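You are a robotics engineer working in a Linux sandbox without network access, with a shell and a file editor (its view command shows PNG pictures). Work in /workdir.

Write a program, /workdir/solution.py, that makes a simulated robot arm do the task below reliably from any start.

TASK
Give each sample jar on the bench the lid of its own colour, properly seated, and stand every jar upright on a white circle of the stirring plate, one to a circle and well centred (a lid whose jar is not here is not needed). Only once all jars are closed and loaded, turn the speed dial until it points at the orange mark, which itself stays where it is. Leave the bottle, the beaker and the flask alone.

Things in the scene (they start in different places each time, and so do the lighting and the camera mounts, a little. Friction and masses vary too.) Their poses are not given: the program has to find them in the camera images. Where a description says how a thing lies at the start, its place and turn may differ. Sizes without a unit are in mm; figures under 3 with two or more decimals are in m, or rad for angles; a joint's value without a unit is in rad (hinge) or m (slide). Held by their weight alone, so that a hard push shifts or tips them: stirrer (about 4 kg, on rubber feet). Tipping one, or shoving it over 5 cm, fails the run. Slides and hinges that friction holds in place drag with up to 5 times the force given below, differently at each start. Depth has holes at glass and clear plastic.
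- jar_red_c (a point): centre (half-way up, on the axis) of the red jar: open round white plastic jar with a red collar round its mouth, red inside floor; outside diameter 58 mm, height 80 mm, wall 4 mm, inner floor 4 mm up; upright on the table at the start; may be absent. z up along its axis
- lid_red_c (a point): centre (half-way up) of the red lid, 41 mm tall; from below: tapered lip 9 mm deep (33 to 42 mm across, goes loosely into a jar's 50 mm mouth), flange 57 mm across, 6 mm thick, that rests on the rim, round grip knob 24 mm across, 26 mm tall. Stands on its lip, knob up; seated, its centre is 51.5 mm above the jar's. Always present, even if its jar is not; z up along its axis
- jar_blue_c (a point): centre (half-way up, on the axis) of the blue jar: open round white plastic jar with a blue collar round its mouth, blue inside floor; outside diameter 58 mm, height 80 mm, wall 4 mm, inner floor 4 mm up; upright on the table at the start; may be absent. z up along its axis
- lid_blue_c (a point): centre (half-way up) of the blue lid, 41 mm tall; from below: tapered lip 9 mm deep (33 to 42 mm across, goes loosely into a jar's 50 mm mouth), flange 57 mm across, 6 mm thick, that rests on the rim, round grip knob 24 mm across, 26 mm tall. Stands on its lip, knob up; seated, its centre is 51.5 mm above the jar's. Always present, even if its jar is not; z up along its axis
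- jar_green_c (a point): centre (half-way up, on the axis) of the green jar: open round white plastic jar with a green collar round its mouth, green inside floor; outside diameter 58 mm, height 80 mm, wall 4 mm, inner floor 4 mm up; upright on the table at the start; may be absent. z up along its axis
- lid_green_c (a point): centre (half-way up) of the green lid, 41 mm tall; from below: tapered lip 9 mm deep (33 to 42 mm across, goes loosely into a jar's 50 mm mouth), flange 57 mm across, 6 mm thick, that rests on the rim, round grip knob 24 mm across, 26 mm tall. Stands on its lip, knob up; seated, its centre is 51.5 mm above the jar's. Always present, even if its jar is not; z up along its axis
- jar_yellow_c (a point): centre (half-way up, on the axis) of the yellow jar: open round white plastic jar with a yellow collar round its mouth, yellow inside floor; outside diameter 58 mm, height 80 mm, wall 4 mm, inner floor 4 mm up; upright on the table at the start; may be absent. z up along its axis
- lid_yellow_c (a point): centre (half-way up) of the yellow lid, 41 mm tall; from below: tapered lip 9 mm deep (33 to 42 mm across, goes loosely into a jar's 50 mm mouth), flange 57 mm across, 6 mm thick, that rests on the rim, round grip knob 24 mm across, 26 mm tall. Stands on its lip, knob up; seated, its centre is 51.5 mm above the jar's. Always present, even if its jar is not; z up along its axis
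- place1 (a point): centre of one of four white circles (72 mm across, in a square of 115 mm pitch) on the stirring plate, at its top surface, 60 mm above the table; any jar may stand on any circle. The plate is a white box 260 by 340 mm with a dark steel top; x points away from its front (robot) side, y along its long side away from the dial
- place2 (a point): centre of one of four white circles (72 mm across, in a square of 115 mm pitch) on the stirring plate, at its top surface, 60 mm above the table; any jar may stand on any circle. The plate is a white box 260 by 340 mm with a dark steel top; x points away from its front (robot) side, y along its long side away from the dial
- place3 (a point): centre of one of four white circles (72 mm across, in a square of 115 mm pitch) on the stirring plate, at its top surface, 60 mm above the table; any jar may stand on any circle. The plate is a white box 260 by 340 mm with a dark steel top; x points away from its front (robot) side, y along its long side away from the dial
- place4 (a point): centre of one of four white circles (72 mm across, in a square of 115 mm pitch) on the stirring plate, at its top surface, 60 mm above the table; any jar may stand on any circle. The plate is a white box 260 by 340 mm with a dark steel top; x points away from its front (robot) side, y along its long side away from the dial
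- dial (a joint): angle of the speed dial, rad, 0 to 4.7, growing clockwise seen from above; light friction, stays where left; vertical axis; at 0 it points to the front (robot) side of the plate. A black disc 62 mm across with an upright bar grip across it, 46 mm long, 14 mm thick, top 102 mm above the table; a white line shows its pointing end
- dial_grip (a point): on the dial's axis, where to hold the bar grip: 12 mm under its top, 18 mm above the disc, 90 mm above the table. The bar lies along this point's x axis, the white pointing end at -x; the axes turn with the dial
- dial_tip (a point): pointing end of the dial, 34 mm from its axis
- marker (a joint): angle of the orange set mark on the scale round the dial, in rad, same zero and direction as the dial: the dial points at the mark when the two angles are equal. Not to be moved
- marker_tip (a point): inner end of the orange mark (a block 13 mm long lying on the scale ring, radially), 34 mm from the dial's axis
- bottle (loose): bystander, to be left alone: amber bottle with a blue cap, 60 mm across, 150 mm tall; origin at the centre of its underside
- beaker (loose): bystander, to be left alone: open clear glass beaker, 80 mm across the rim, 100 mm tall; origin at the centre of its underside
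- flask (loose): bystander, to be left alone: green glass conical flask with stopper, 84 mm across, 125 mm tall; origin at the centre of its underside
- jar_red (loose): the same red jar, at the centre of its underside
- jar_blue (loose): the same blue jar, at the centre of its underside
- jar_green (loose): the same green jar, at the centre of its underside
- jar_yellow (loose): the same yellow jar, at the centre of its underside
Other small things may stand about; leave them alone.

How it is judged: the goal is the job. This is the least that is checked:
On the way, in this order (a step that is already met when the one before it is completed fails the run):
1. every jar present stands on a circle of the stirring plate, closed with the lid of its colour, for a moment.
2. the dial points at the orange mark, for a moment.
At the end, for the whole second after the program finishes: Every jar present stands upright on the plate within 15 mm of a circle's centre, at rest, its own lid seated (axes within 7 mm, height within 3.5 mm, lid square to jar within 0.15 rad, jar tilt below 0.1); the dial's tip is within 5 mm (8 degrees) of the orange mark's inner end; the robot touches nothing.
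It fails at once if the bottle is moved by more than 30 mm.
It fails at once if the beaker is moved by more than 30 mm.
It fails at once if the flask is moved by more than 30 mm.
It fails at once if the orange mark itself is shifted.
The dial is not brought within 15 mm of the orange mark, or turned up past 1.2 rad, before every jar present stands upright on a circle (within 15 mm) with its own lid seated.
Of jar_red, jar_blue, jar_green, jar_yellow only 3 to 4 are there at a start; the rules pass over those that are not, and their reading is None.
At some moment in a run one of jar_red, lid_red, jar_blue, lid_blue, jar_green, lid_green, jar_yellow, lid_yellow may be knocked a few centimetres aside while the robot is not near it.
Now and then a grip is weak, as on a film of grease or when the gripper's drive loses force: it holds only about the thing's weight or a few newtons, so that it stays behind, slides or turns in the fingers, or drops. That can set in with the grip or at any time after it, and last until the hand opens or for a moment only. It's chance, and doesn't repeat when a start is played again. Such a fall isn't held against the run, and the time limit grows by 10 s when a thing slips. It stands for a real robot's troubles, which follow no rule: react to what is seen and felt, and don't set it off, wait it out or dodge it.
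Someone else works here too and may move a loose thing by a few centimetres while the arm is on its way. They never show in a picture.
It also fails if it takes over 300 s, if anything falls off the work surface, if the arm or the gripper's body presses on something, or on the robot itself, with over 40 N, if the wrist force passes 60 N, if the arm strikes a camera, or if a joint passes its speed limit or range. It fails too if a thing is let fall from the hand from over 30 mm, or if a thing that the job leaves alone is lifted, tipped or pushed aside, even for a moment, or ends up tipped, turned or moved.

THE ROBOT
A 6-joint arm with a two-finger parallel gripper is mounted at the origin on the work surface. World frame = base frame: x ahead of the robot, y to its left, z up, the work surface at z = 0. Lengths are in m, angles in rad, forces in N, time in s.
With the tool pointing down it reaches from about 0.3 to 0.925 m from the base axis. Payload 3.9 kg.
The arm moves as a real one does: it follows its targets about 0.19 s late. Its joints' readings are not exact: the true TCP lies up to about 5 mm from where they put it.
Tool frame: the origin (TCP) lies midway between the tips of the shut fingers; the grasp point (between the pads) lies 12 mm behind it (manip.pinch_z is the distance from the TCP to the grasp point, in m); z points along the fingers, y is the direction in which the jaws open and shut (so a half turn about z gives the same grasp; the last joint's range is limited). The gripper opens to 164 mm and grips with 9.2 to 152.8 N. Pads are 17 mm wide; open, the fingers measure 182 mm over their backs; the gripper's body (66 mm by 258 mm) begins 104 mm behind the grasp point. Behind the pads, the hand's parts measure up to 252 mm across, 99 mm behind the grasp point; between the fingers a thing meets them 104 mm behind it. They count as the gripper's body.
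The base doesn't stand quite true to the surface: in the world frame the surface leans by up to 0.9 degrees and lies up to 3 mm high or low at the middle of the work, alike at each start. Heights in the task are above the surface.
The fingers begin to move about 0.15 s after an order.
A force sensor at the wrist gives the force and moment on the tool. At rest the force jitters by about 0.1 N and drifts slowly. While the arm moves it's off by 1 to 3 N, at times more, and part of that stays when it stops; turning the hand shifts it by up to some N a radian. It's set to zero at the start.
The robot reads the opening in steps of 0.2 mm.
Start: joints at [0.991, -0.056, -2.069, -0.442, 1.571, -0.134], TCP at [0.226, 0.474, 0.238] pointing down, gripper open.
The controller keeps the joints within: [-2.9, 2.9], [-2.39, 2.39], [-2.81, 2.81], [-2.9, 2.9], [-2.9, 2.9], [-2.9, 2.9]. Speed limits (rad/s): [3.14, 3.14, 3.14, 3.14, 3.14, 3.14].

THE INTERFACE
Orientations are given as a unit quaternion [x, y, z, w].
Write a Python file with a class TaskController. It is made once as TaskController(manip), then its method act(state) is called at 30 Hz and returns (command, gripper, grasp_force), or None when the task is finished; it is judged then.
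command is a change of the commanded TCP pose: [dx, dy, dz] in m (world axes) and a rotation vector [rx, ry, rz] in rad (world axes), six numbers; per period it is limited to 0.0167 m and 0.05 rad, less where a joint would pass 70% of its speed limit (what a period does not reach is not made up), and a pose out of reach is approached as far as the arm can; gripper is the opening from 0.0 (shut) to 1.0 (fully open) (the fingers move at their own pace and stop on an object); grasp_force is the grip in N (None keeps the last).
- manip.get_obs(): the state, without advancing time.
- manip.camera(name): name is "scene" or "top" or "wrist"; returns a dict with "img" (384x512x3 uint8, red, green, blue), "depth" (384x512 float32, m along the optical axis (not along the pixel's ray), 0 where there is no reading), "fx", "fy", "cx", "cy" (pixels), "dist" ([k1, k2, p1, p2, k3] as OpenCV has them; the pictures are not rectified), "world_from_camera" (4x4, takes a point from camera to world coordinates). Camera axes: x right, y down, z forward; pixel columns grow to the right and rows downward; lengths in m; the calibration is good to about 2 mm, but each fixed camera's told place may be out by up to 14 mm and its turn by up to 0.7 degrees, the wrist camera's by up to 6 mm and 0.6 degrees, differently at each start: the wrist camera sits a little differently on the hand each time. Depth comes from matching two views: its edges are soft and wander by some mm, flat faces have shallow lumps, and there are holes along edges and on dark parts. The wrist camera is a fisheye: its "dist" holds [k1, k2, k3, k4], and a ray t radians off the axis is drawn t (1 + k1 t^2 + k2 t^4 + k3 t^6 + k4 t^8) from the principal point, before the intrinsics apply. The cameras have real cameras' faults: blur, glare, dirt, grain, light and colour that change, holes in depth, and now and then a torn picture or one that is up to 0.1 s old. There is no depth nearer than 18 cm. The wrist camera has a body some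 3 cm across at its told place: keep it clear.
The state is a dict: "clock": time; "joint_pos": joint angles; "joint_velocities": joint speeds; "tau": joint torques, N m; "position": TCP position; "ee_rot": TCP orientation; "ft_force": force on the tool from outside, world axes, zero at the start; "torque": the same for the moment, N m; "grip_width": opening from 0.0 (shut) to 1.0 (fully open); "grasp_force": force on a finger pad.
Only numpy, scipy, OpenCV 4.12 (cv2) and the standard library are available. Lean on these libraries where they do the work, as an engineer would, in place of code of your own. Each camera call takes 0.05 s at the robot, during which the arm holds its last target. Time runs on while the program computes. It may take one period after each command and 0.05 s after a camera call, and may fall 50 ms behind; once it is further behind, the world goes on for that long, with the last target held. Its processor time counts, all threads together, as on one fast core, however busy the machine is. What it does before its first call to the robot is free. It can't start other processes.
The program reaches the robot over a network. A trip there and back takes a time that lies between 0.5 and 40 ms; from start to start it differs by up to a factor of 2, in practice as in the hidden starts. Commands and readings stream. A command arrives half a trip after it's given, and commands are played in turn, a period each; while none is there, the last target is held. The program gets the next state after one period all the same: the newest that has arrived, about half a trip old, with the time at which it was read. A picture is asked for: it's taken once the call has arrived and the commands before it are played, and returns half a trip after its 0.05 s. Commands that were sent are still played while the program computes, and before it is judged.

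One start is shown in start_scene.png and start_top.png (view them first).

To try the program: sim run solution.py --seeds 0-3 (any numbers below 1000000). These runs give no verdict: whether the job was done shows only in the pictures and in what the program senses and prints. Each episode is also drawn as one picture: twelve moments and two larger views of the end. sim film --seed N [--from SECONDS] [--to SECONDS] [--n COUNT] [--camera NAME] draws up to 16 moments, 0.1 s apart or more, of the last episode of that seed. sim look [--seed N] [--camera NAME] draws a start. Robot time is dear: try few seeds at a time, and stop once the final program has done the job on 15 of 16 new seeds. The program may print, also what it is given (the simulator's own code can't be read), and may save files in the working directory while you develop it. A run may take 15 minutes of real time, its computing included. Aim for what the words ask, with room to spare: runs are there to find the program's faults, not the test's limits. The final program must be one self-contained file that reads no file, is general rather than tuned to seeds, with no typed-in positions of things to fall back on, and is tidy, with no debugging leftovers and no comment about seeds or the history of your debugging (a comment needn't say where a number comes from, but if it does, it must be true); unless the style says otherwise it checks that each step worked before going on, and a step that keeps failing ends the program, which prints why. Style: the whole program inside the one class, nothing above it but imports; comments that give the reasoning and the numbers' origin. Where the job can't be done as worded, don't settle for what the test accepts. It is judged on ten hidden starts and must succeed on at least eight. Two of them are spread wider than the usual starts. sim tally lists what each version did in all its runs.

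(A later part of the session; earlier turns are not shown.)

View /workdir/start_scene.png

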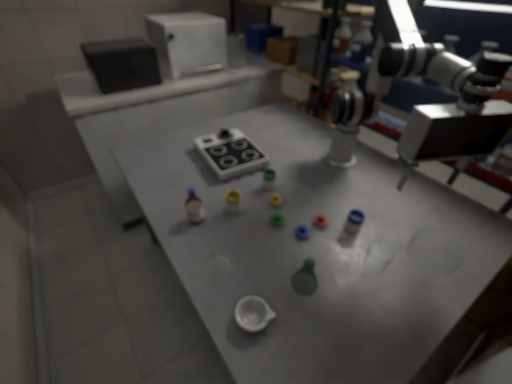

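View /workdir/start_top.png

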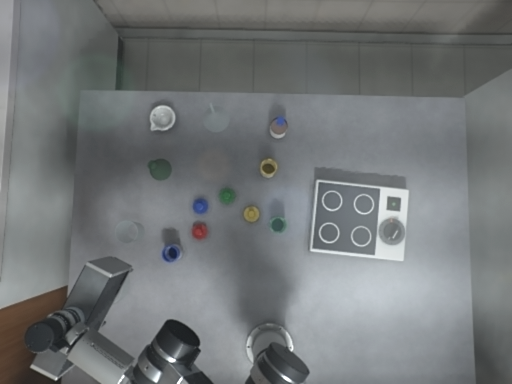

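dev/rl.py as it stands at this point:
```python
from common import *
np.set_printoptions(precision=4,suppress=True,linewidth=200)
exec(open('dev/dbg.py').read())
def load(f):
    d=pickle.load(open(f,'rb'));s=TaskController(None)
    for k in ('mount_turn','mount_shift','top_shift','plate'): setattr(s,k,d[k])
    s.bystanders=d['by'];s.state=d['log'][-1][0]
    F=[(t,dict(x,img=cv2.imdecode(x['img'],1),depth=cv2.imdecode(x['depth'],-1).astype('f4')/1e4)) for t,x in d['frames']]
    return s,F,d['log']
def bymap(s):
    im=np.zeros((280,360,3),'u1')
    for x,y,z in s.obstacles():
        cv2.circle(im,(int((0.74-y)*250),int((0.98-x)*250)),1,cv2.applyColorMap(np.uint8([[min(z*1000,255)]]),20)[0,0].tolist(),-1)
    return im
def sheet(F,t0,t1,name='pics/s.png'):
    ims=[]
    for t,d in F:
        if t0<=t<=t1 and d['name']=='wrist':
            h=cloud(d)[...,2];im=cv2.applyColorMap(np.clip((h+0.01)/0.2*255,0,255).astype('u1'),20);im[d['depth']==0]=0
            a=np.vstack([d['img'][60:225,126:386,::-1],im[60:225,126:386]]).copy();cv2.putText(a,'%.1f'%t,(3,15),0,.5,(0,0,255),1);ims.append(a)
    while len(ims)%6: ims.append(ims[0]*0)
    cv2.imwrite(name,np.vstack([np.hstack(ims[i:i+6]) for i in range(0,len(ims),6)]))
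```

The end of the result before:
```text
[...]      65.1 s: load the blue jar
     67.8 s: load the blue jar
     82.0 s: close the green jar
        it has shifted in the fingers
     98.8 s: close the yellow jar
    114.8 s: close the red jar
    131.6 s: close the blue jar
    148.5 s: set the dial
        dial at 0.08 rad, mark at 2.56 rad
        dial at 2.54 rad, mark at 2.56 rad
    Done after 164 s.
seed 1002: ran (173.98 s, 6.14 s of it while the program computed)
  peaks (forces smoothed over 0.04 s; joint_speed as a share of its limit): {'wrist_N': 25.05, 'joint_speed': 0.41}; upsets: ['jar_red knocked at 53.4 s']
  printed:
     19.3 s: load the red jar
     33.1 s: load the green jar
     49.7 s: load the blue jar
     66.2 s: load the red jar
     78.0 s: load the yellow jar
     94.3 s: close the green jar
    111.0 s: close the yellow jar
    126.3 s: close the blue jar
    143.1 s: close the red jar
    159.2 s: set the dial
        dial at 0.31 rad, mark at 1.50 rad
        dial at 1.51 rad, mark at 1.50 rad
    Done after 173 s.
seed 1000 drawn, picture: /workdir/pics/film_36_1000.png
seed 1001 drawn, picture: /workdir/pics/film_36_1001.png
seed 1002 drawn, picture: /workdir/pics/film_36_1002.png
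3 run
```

```bash
cd /workdir; md5sum solution.py; time sim run solution.py --seeds 1003-1015 > f2.txt; grep -v -E "s: (load|close|set) |printed|drawn" f2.txt | sed 's/(forces smoothed.*limit)//' | cut -c1-190; ls pics/film_*_10??.png
```

```text
a4b9dcc036698303bb20d88728d5a3ef  solution.py
seed 1003: ran (141.93 s, 4.49 s of it while the program computed)
  peaks : {'wrist_N': 25.39, 'joint_speed': 0.4}; upsets: ['jar_green knocked at 11.2 s', 'jar_red was moved 34 mm at 19.3 s']
        dial at 0.03 rad, mark at 3.16 rad
        dial at 2.71 rad, mark at 3.16 rad
        dial at 3.17 rad, mark at 3.16 rad
    Done after 141 s.
seed 1004: ran (138.42 s, 6.24 s of it while the program computed)
  peaks : {'wrist_N': 23.74, 'joint_speed': 0.45}; upsets: ['lid_yellow knocked at 10.4 s', 'jar_red was moved 32 mm at 20.3 s']
        the jar slipped out of the fingers
        dial at 0.43 rad, mark at 3.15 rad
        dial at 3.12 rad, mark at 3.15 rad
    Done after 137 s.
seed 1005: ran (125.5 s, 5.53 s of it while the program computed)
  peaks : {'wrist_N': 25.58, 'joint_speed': 0.44}
        dial at 0.03 rad, mark at 2.24 rad
        dial at 2.24 rad, mark at 2.24 rad
    Done after 124 s.
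seed 1006: ran (129.55 s, 4.93 s of it while the program computed)
  peaks : {'wrist_N': 26.17, 'joint_speed': 0.41}; upsets: ['jar_red was moved 27 mm at 19.6 s', 'lid_blue knocked at 38.9 s']
     46.9 s: find the blue lid
        dial at 0.47 rad, mark at 2.52 rad
        dial at 2.51 rad, mark at 2.52 rad
    Done after 128 s.
seed 1007: ran (127.42 s, 5.94 s of it while the program computed)
  peaks : {'wrist_N': 22.69, 'joint_speed': 0.39}; upsets: ['jar_red was moved 19 mm at 20.8 s', 'lid_red knocked at 26.7 s']
        dial at 0.12 rad, mark at 2.69 rad
        dial at 2.68 rad, mark at 2.69 rad
    Done after 126 s.
seed 1008: ran (135.1 s, 5.05 s of it while the program computed)
  peaks : {'wrist_N': 22.67, 'joint_speed': 0.4}; upsets: ['lid_green knocked at 19.3 s', 'lid_red was moved 19 mm at 22.0 s']
     52.8 s: find the green lid
        it has shifted in the fingers
        dial at 0.22 rad, mark at 2.00 rad
        dial at 2.02 rad, mark at 2.00 rad
    Done after 134 s.
seed 1009: ran (162.43 s, 5.58 s of it while the program computed)
  peaks : {'wrist_N': 26.0, 'joint_speed': 0.39}; upsets: ['jar_red knocked at 8.0 s', 'jar_red was moved 32 mm at 20.7 s']
        it has shifted in the fingers
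        dial at 0.27 rad, mark at 2.29 rad
        dial at 2.28 rad, mark at 2.29 rad
    Done after 161 s.
seed 1010: ran (172.74 s, 7.58 s of it while the program computed)
  peaks : {'wrist_N': 25.25, 'joint_speed': 0.43}; upsets: ['jar_yellow knocked at 34.6 s']
        the jar slipped out of the fingers
        dial at 0.47 rad, mark at 2.98 rad
        dial at 2.99 rad, mark at 2.98 rad
    Done after 171 s.
seed 1011: ran (165.04 s, 6.58 s of it while the program computed)
  peaks : {'wrist_N': 28.99, 'joint_speed': 0.48}; upsets: ['lid_red knocked at 9.4 s', 'jar_red was moved 32 mm at 34.2 s']
        dial at 0.20 rad, mark at 3.07 rad
        dial at 2.91 rad, mark at 3.07 rad
        dial at 3.06 rad, mark at 3.07 rad
    Done after 164 s.
seed 1012: ran (161.39 s, 7.25 s of it while the program computed)
  peaks : {'wrist_N': 22.21, 'joint_speed': 0.49}; upsets: ['lid_blue knocked at 26.1 s']
     31.8 s: find the blue lid
        dial at 0.31 rad, mark at 1.86 rad
        dial at 1.86 rad, mark at 1.86 rad
    Done after 160 s.
seed 1013: ran (129.05 s, 5.49 s of it while the program computed)
  peaks : {'wrist_N': 17.74, 'joint_speed': 0.36}; upsets: ['jar_red was moved 30 mm at 36.6 s', 'lid_red knocked at 39.4 s']
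        dial at 0.40 rad, mark at 2.90 rad
        dial at 2.90 rad, mark at 2.90 rad
    Done after 128 s.
seed 1014: ran (168.36 s, 8.72 s of it while the program computed)
  peaks : {'wrist_N': 19.72, 'joint_speed': 0.44}; upsets: ['jar_yellow knocked at 47.4 s']
        dial at 0.36 rad, mark at 1.80 rad
        dial at 1.80 rad, mark at 1.80 rad
    Done after 167 s.
seed 1015: ran (191.29 s, 7.32 s of it while the program computed)
  peaks : {'wrist_N': 21.11, 'joint_speed': 0.37}; upsets: ['jar_red was moved 29 mm at 21.6 s', 'jar_yellow knocked at 49.0 s']
        the jar slipped out of the fingers
        the lid slipped out of the fingers
        dial at 0.07 rad, mark at 2.32 rad
        dial at 2.33 rad, mark at 2.32 rad
    Done after 190 s.
13 run
pics/film_36_1000.png
pics/film_36_1001.png
pics/film_36_1002.png
pics/film_49_1003.png
pics/film_49_1004.png
pics/film_49_1005.png
pics/film_49_1006.png
pics/film_49_1007.png
pics/film_49_1008.png
pics/film_49_1009.png
pics/film_49_1010.png
pics/film_49_1011.png
pics/film_49_1012.png
pics/film_49_1013.png
pics/film_49_1014.png
pics/film_49_1015.png

real	22m48.786s
user	0m0.056s
sys	0m0.022s
```

```bash
cd /workdir; python3 - <<'E'
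import cv2,glob,numpy as np
F=sorted(glob.glob('pics/film_*_10??.png'),key=lambda f:f[-8:]);A=[];B=[]
for f in F:
    im=cv2.imread(f);w=im[675:,:600];t=im[675:,600:]
    a=cv2.resize(w[130:255,225:400],None,fx=2.4,fy=2.4,interpolation=2);cv2.putText(a,f[-8:-4],(4,20),0,.7,(0,0,255),2);A.append(a)
    b=t[70:400,60:540].copy();cv2.putText(b,f[-8:-4],(4,20),0,.7,(0,0,255),2);B.append(b)
for n,X in (('A',A),('B',B)): cv2.imwrite(f'pics/end{n}.png',np.vstack([np.hstack(X[i:i+4]) for i in range(0,16,4)]))
E
sim tally; md5sum solution.py; grep -c slipped f1.txt f2.txt; cat f1.txt f2.txt | grep -o -E "knocked|was moved|shifted" | sort | uniq -c
```

View /workdir/pics/endA.png

View /workdir/pics/endB.png

```text
versions 1-6: 14 runs
version 7, dev/h_askew.py: 1 runs, on seeds 10; peak wrist force 24 N, highest fall 0 mm, largest shift of a thing to be left alone 0 mm
version 8, dev/h_lidside.py: 1 runs, on seeds 6; peak wrist force 27 N, highest fall 2 mm, largest shift of a thing to be left alone 8 mm
version 9, dev/h_jarside.py: 1 runs, on seeds 7; peak wrist force 24 N, highest fall 0 mm, largest shift of a thing to be left alone 0 mm
version 10, dev/h_jarside_near.py: 1 runs, on seeds 13; peak wrist force 31 N, highest fall 0 mm, largest shift of a thing to be left alone 0 mm
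version 11, dev/h_askew.py: 1 runs, on seeds 10; peak wrist force 24 N, highest fall 0 mm, largest shift of a thing to be left alone 0 mm
version 12, dev/h_wall.py: 1 runs, on seeds 2; peak wrist force 23 N, highest fall 2 mm, largest shift of a thing to be left alone 3 mm
version 13, dev/dbg.py: 2 runs, on seeds 9,11; peak wrist force 25 N, highest fall 0 mm, largest shift of a thing to be left alone 0 mm
version 14, dev/h_askew.py: 1 runs, on seeds 10; peak wrist force 24 N, highest fall 0 mm, largest shift of a thing to be left alone 0 mm
version 15, dev/h_jarside_near.py: 1 runs, on seeds 13; peak wrist force 25 N, highest fall 1 mm, largest shift of a thing to be left alone 0 mm
version 16, dev/dbg.py: 8 runs, on seeds 20-27; peak wrist force 29 N, highest fall 0 mm, largest shift of a thing to be left alone 0 mm
version 17, solution.py as it stands: 16 runs, on seeds 1000-1015; peak wrist force 29 N, highest fall 10 mm, largest shift of a thing to be left alone 0 mm
version 18, dev/h_both.py: 1 runs, on seeds 24; peak wrist force 19 N, highest fall 2 mm, largest shift of a thing to be left alone 0 mm
a4b9dcc036698303bb20d88728d5a3ef  solution.py
f1.txt:1
f2.txt:4
     15 knocked
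      3 shifted
     11 was moved
```

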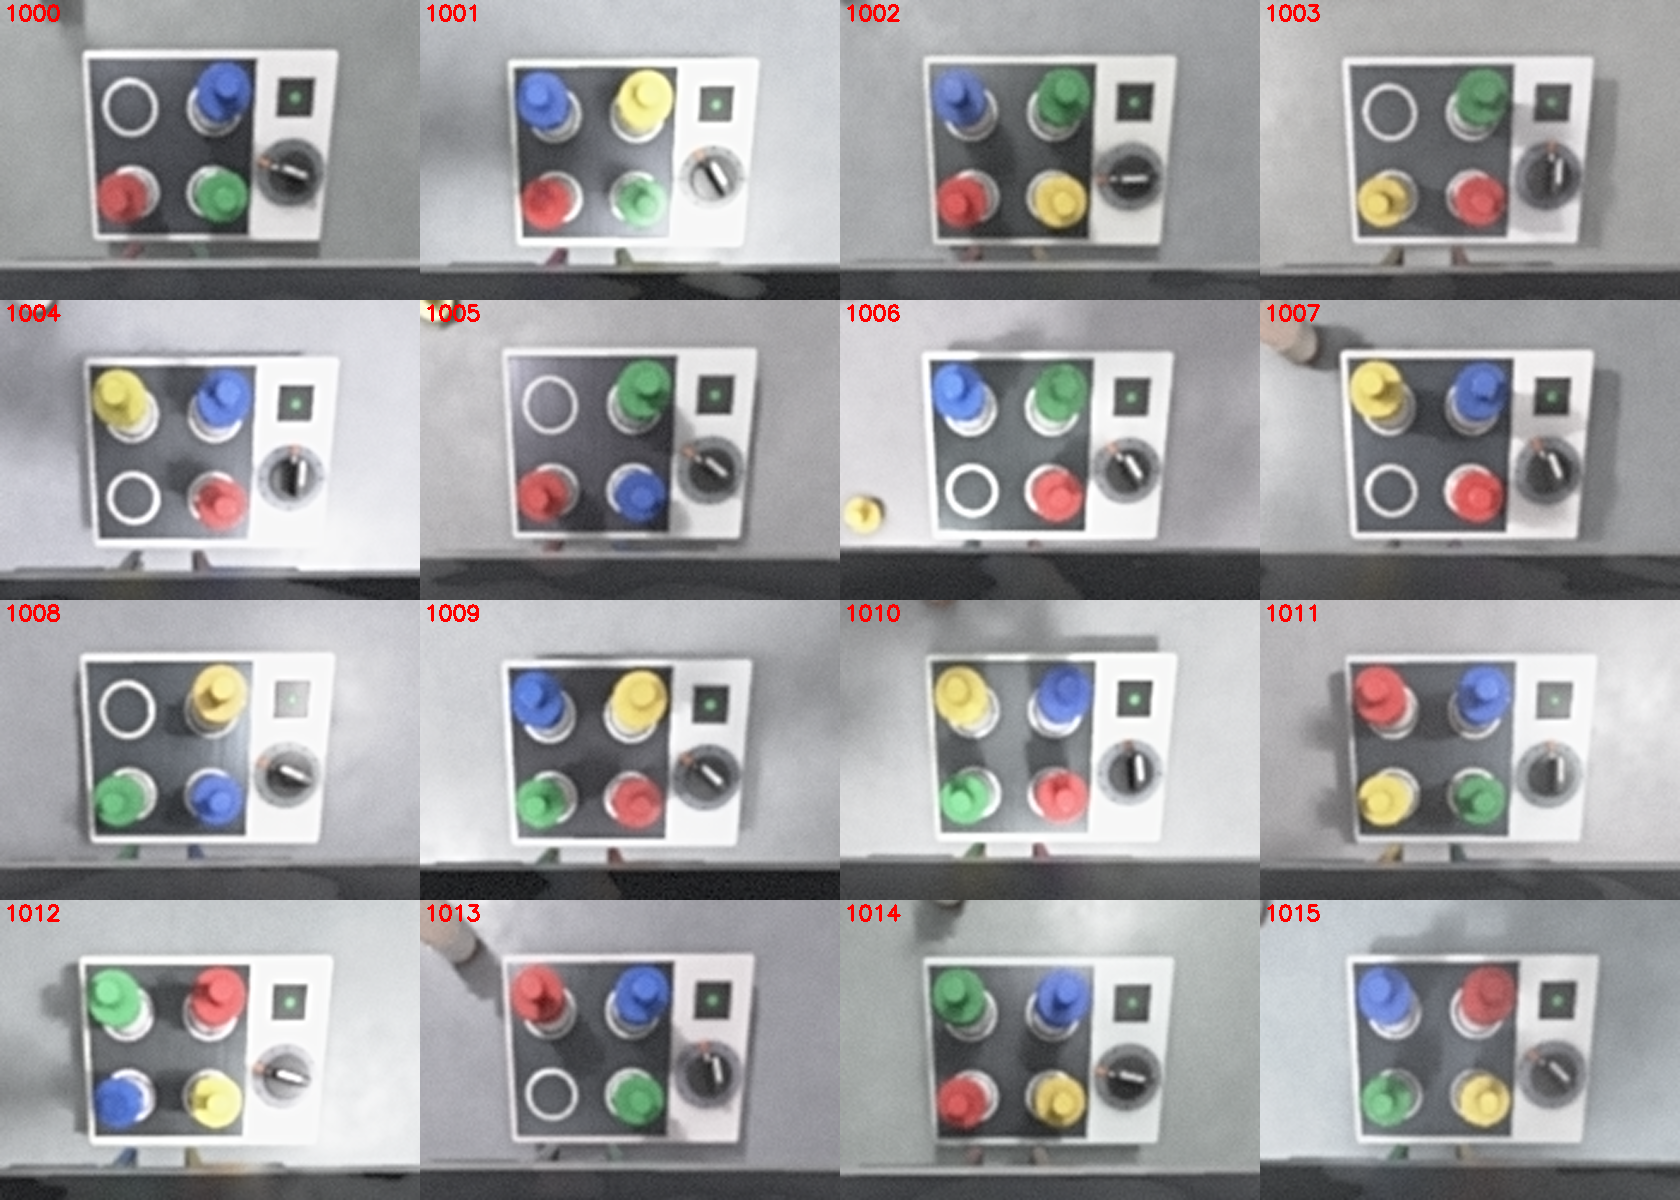

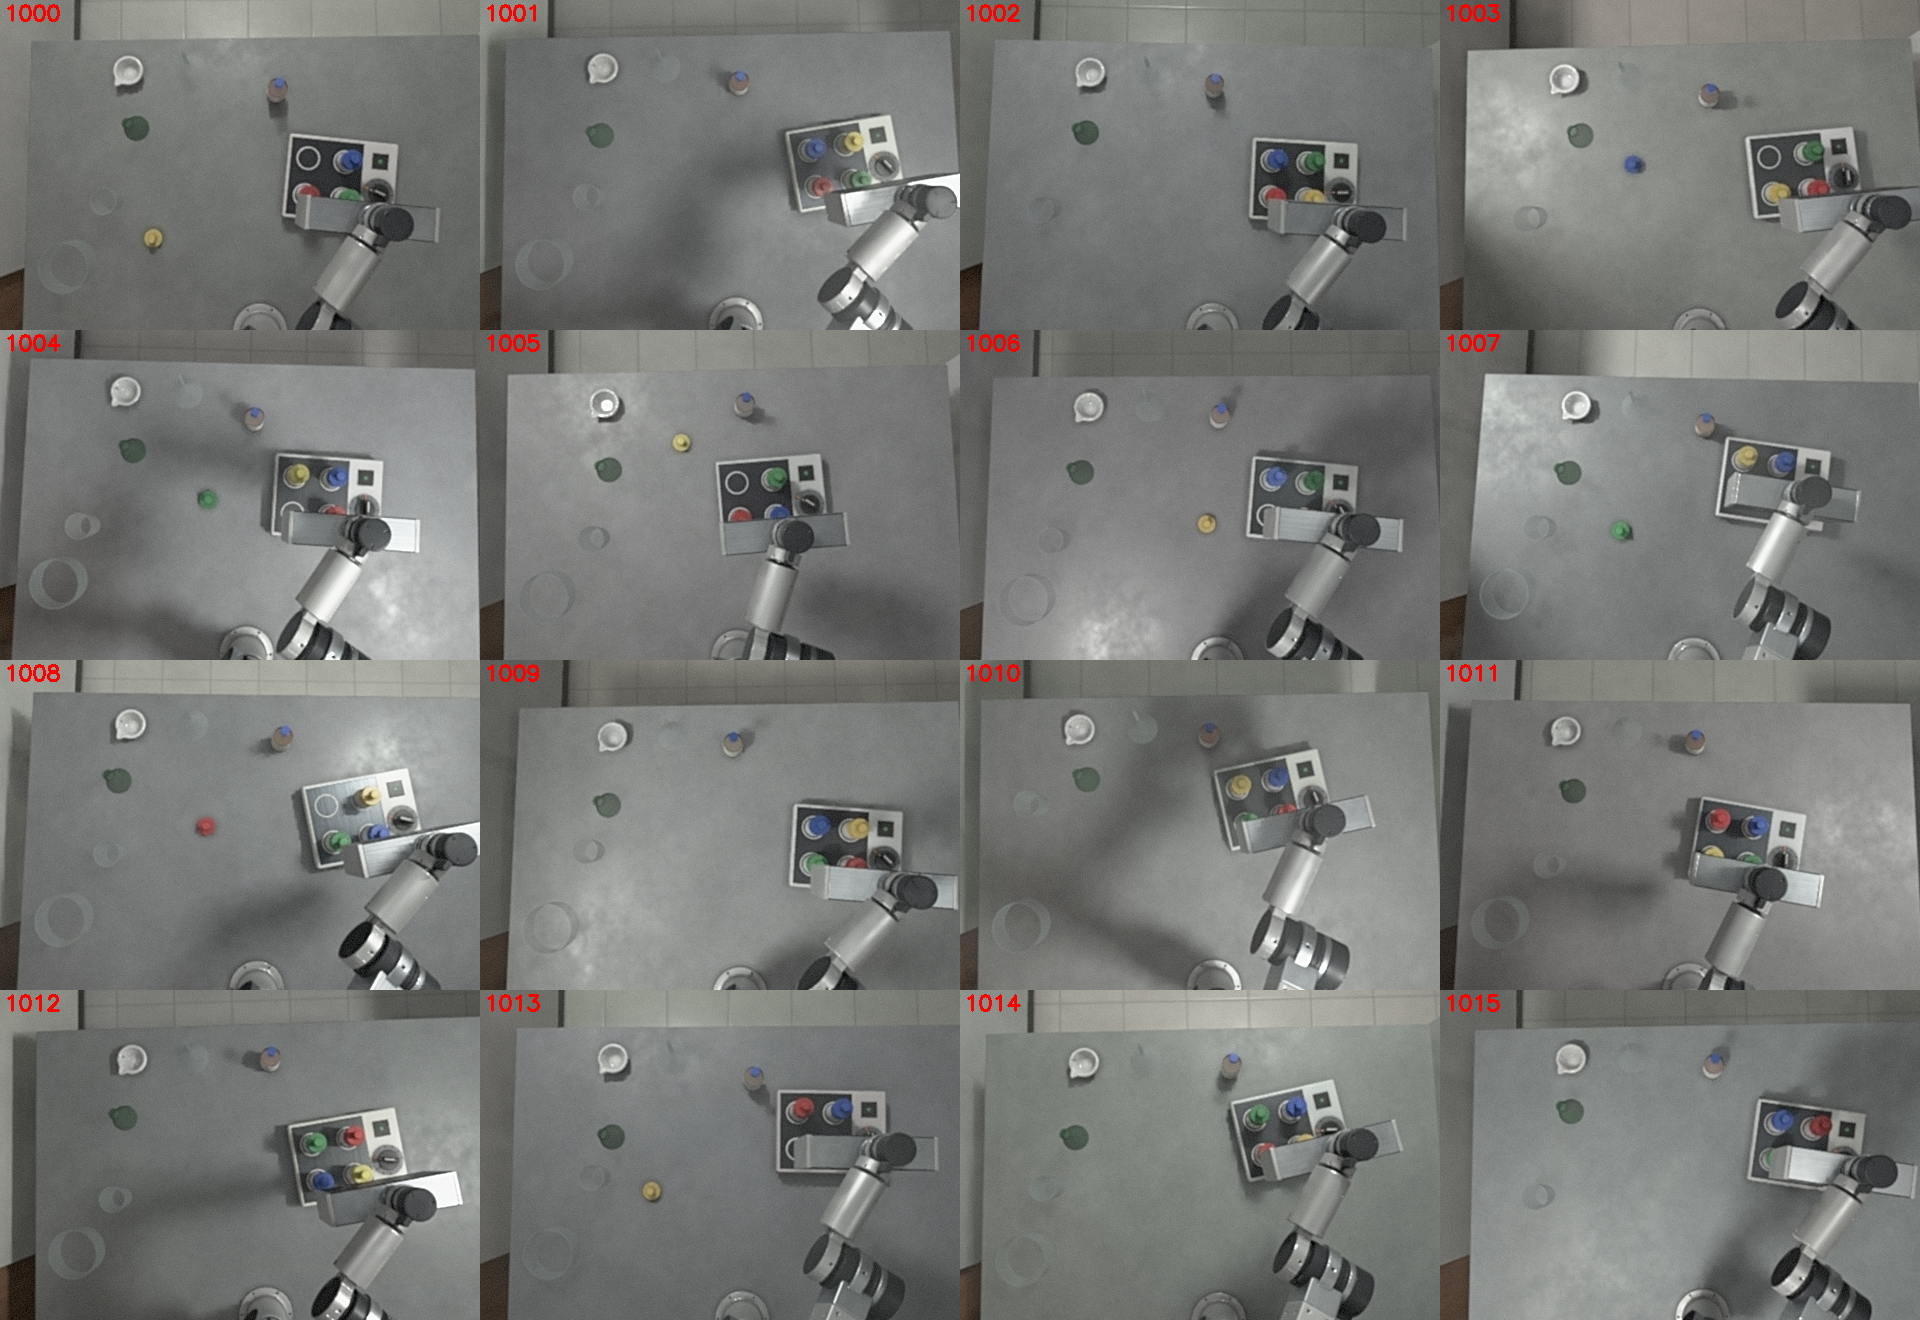

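```bash
cd /workdir; python3 - <<'E'
import sys;sys.path.insert(0,'dev')
from rl import *
s,F,L=load('data/r_21979481.pkl');ims=[]
g=np.arange(-0.12,0.12,0.0008);X,Y=np.meshgrid(-g,-g,indexing='ij');c=(0.46,0.51)
for t,x in F:
    v=s.make_view(x)
    if x['name']=='wrist' and np.linalg.norm(v.eye[:2]-c)<0.33:
        P=np.stack([X+c[0],Y+c[1],X*0],-1);uv=s.project(v,P)[0].astype('f4')
        im=cv2.remap(x['img'][...,::-1].copy(),uv,None,1);h=cv2.remap((v.depth==0).astype('u1'),uv,None,0);im[h>0]//=2
        for p in s.bystanders: cv2.circle(im,(int((0.12-(p[1]-c[1]))/0.0008),int((0.12-(p[0]-c[0]))/0.0008)),1,(0,255,0),-1)
        cv2.putText(im,'%.1f'%t,(3,15),0,.6,(0,0,255),2);ims.append(im)
while len(ims)%6: ims.append(ims[0]*0)
cv2.imwrite('pics/s.png',np.vstack([np.hstack(ims[i:i+6]) for i in range(0,len(ims),6)]))
for st,p,h in L[::3]:
    if 96.5<st['clock']<102.5: print('%.1f'%st['clock'],st['position'].round(3),st['ft_force'].round(1),round(st['grip_width']*164))
E
sed -n 1,3p out1.txt >/dev/null
```

View /workdir/pics/s.png

```text
96.7 [0.473 0.42  0.13 ] [-0.7  0.1 -0.3] 86
96.8 [0.473 0.42  0.13 ] [-0.7  0.1 -0.4] 86
96.9 [0.474 0.421 0.13 ] [-0.7  0.5 -1.2] 86
97.0 [0.473 0.42  0.134] [-0.3  0.3 -0.3] 86
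97.1 [0.473 0.421 0.139] [-1.   0.7  0.2] 86
97.2 [0.474 0.421 0.143] [-0.7 -0.   0.2] 86
97.3 [0.473 0.421 0.145] [ 0.3 -0.3  0.1] 86
97.4 [0.471 0.425 0.146] [ 0.9 -0.6 -1.2] 86
97.5 [0.464 0.436 0.15 ] [-1.1 -0.1 -0.7] 86
97.6 [0.457 0.449 0.158] [-0.6  0.9  0.8] 86
97.7 [0.451 0.458 0.165] [-1.   0.9  0.8] 86
97.8 [0.448 0.461 0.168] [-0.6  0.7  0.1] 86
97.9 [0.447 0.463 0.169] [-0.2  0.2 -0. ] 86
98.0 [0.447 0.463 0.169] [-0.3  0.1  0.1] 86
98.1 [0.447 0.463 0.169] [-0.2  0.1  0.2] 86
98.2 [0.447 0.463 0.169] [-1.1 -0.1  0. ] 86
98.3 [0.448 0.464 0.167] [-0.8 -0.1  1.6] 86
98.4 [0.448 0.464 0.158] [-1.  -0.7  0.8] 86
98.5 [0.447 0.464 0.145] [-0.3 -0.4  1.3] 86
98.6 [0.447 0.464 0.131] [-0.7  0.4 -2.1] 86
98.7 [0.447 0.464 0.116] [-0.3 -1.2  0.9] 86
98.8 [0.447 0.464 0.101] [ 0.6 -0.5  0.6] 86
98.9 [0.447 0.464 0.086] [ 0.   1.3 -0.2] 86
99.0 [0.447 0.464 0.072] [-0.9  0.1 -1. ] 86
99.1 [0.447 0.463 0.06 ] [-0.2 -0.5 -1. ] 86
99.2 [0.447 0.463 0.053] [-0.3  0.3 -1.3] 86
99.3 [0.447 0.463 0.05 ] [-0.1 -0.1 -0.5] 86
99.4 [0.447 0.463 0.049] [-0.3  0.  -0.2] 86
99.5 [0.447 0.463 0.049] [-0.2  0.1  0.1] 86
99.6 [0.447 0.463 0.049] [-0.5  0.2 -0. ] 86
99.7 [0.447 0.463 0.049] [-0.5  0.2  0.1] 81
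99.8 [0.447 0.463 0.049] [-0.4  0.1  0. ] 67
99.9 [0.447 0.463 0.048] [-0.4 -0.1  0.3] 57
100.0 [0.447 0.463 0.048] [-0.3 -0.2  0.6] 57
100.1 [0.447 0.463 0.048] [-0.3 -0.3  0.7] 57
100.2 [0.447 0.463 0.048] [-0.4 -0.3  0.8] 57
100.3 [0.446 0.463 0.049] [-0.4 -0.2 -2. ] 57
100.4 [0.446 0.462 0.054] [ 0.2  0.5 -2.3] 57
100.5 [0.446 0.463 0.067] [ 1.5  1.2 -1.7] 57
100.6 [0.446 0.463 0.083] [-0.   0.3 -0.5] 57
100.7 [0.447 0.463 0.1  ] [-1.6 -0.  -1.4] 57
100.8 [0.447 0.463 0.118] [-0.4  0.1 -2.4] 57
100.9 [0.447 0.463 0.136] [-0.  -1.  -0.4] 57
101.0 [0.447 0.463 0.154] [-0.9 -0.1 -0.2] 57
101.1 [0.447 0.463 0.171] [-0.9 -0.1  0. ] 57
101.2 [0.447 0.463 0.189] [-2.3 -1.1 -2.4] 57
101.3 [0.447 0.463 0.207] [-1.4  1.1 -0.9] 57
101.4 [0.447 0.463 0.223] [-1.4  2.  -0. ] 57
101.5 [0.447 0.463 0.233] [-0.9 -0.5  0.4] 57
101.6 [0.447 0.463 0.238] [-0.3  0.2 -0.7] 57
101.7 [0.447 0.463 0.239] [-0.4  0.5 -0.8] 57
101.8 [0.447 0.463 0.24 ] [-0.5 -0.1 -0.9] 57
102.0 [0.447 0.463 0.24 ] [-0.5  0.1 -1. ] 57
102.1 [0.447 0.463 0.24 ] [-1.1  0.5 -1.1] 57
102.2 [0.448 0.461 0.239] [-2.1  1.6 -0.3] 57
102.3 [0.452 0.454 0.232] [-2.   1.4  1.7] 57
102.4 [0.457 0.442 0.22 ] [-2.2  1.3 -0.6] 57
102.5 [0.463 0.428 0.204] [ 0.3  1.4 -3.1] 57
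```

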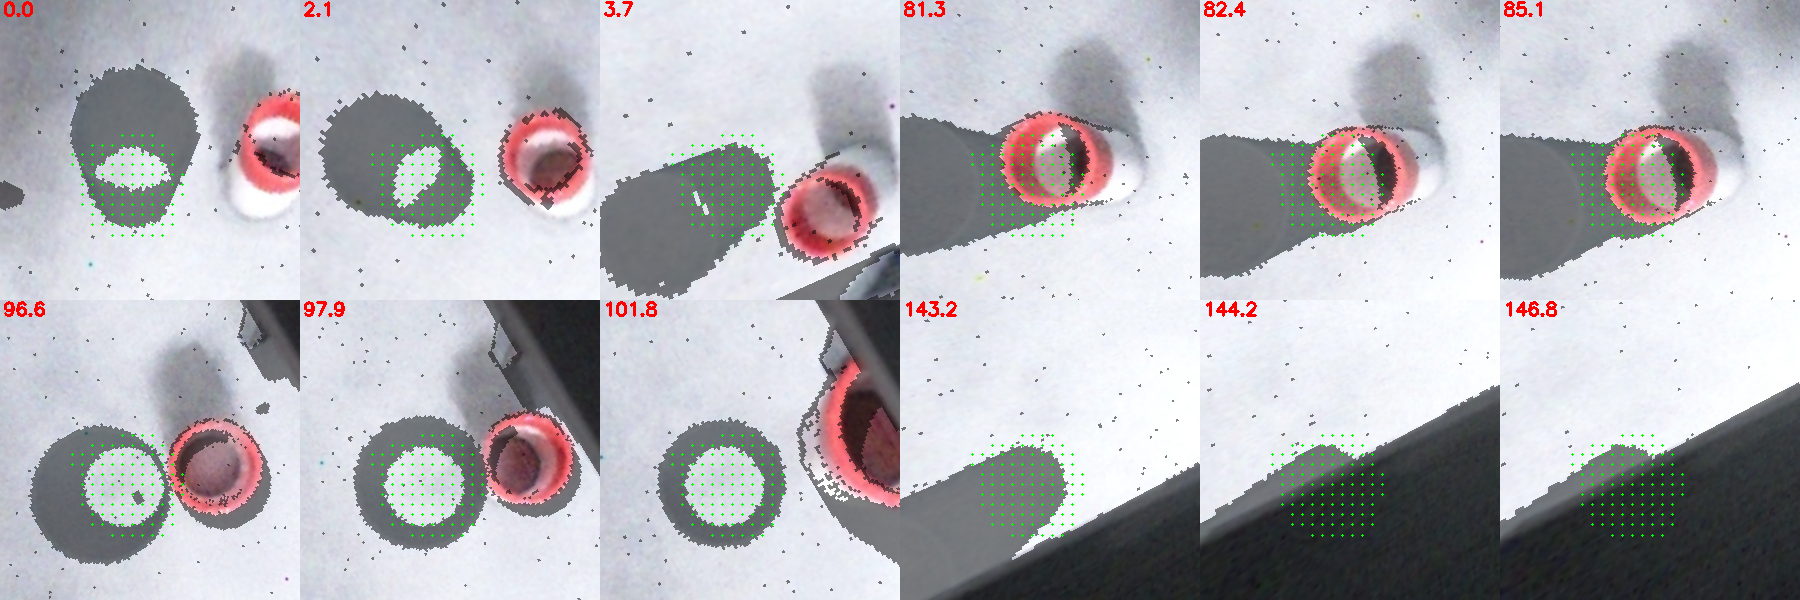

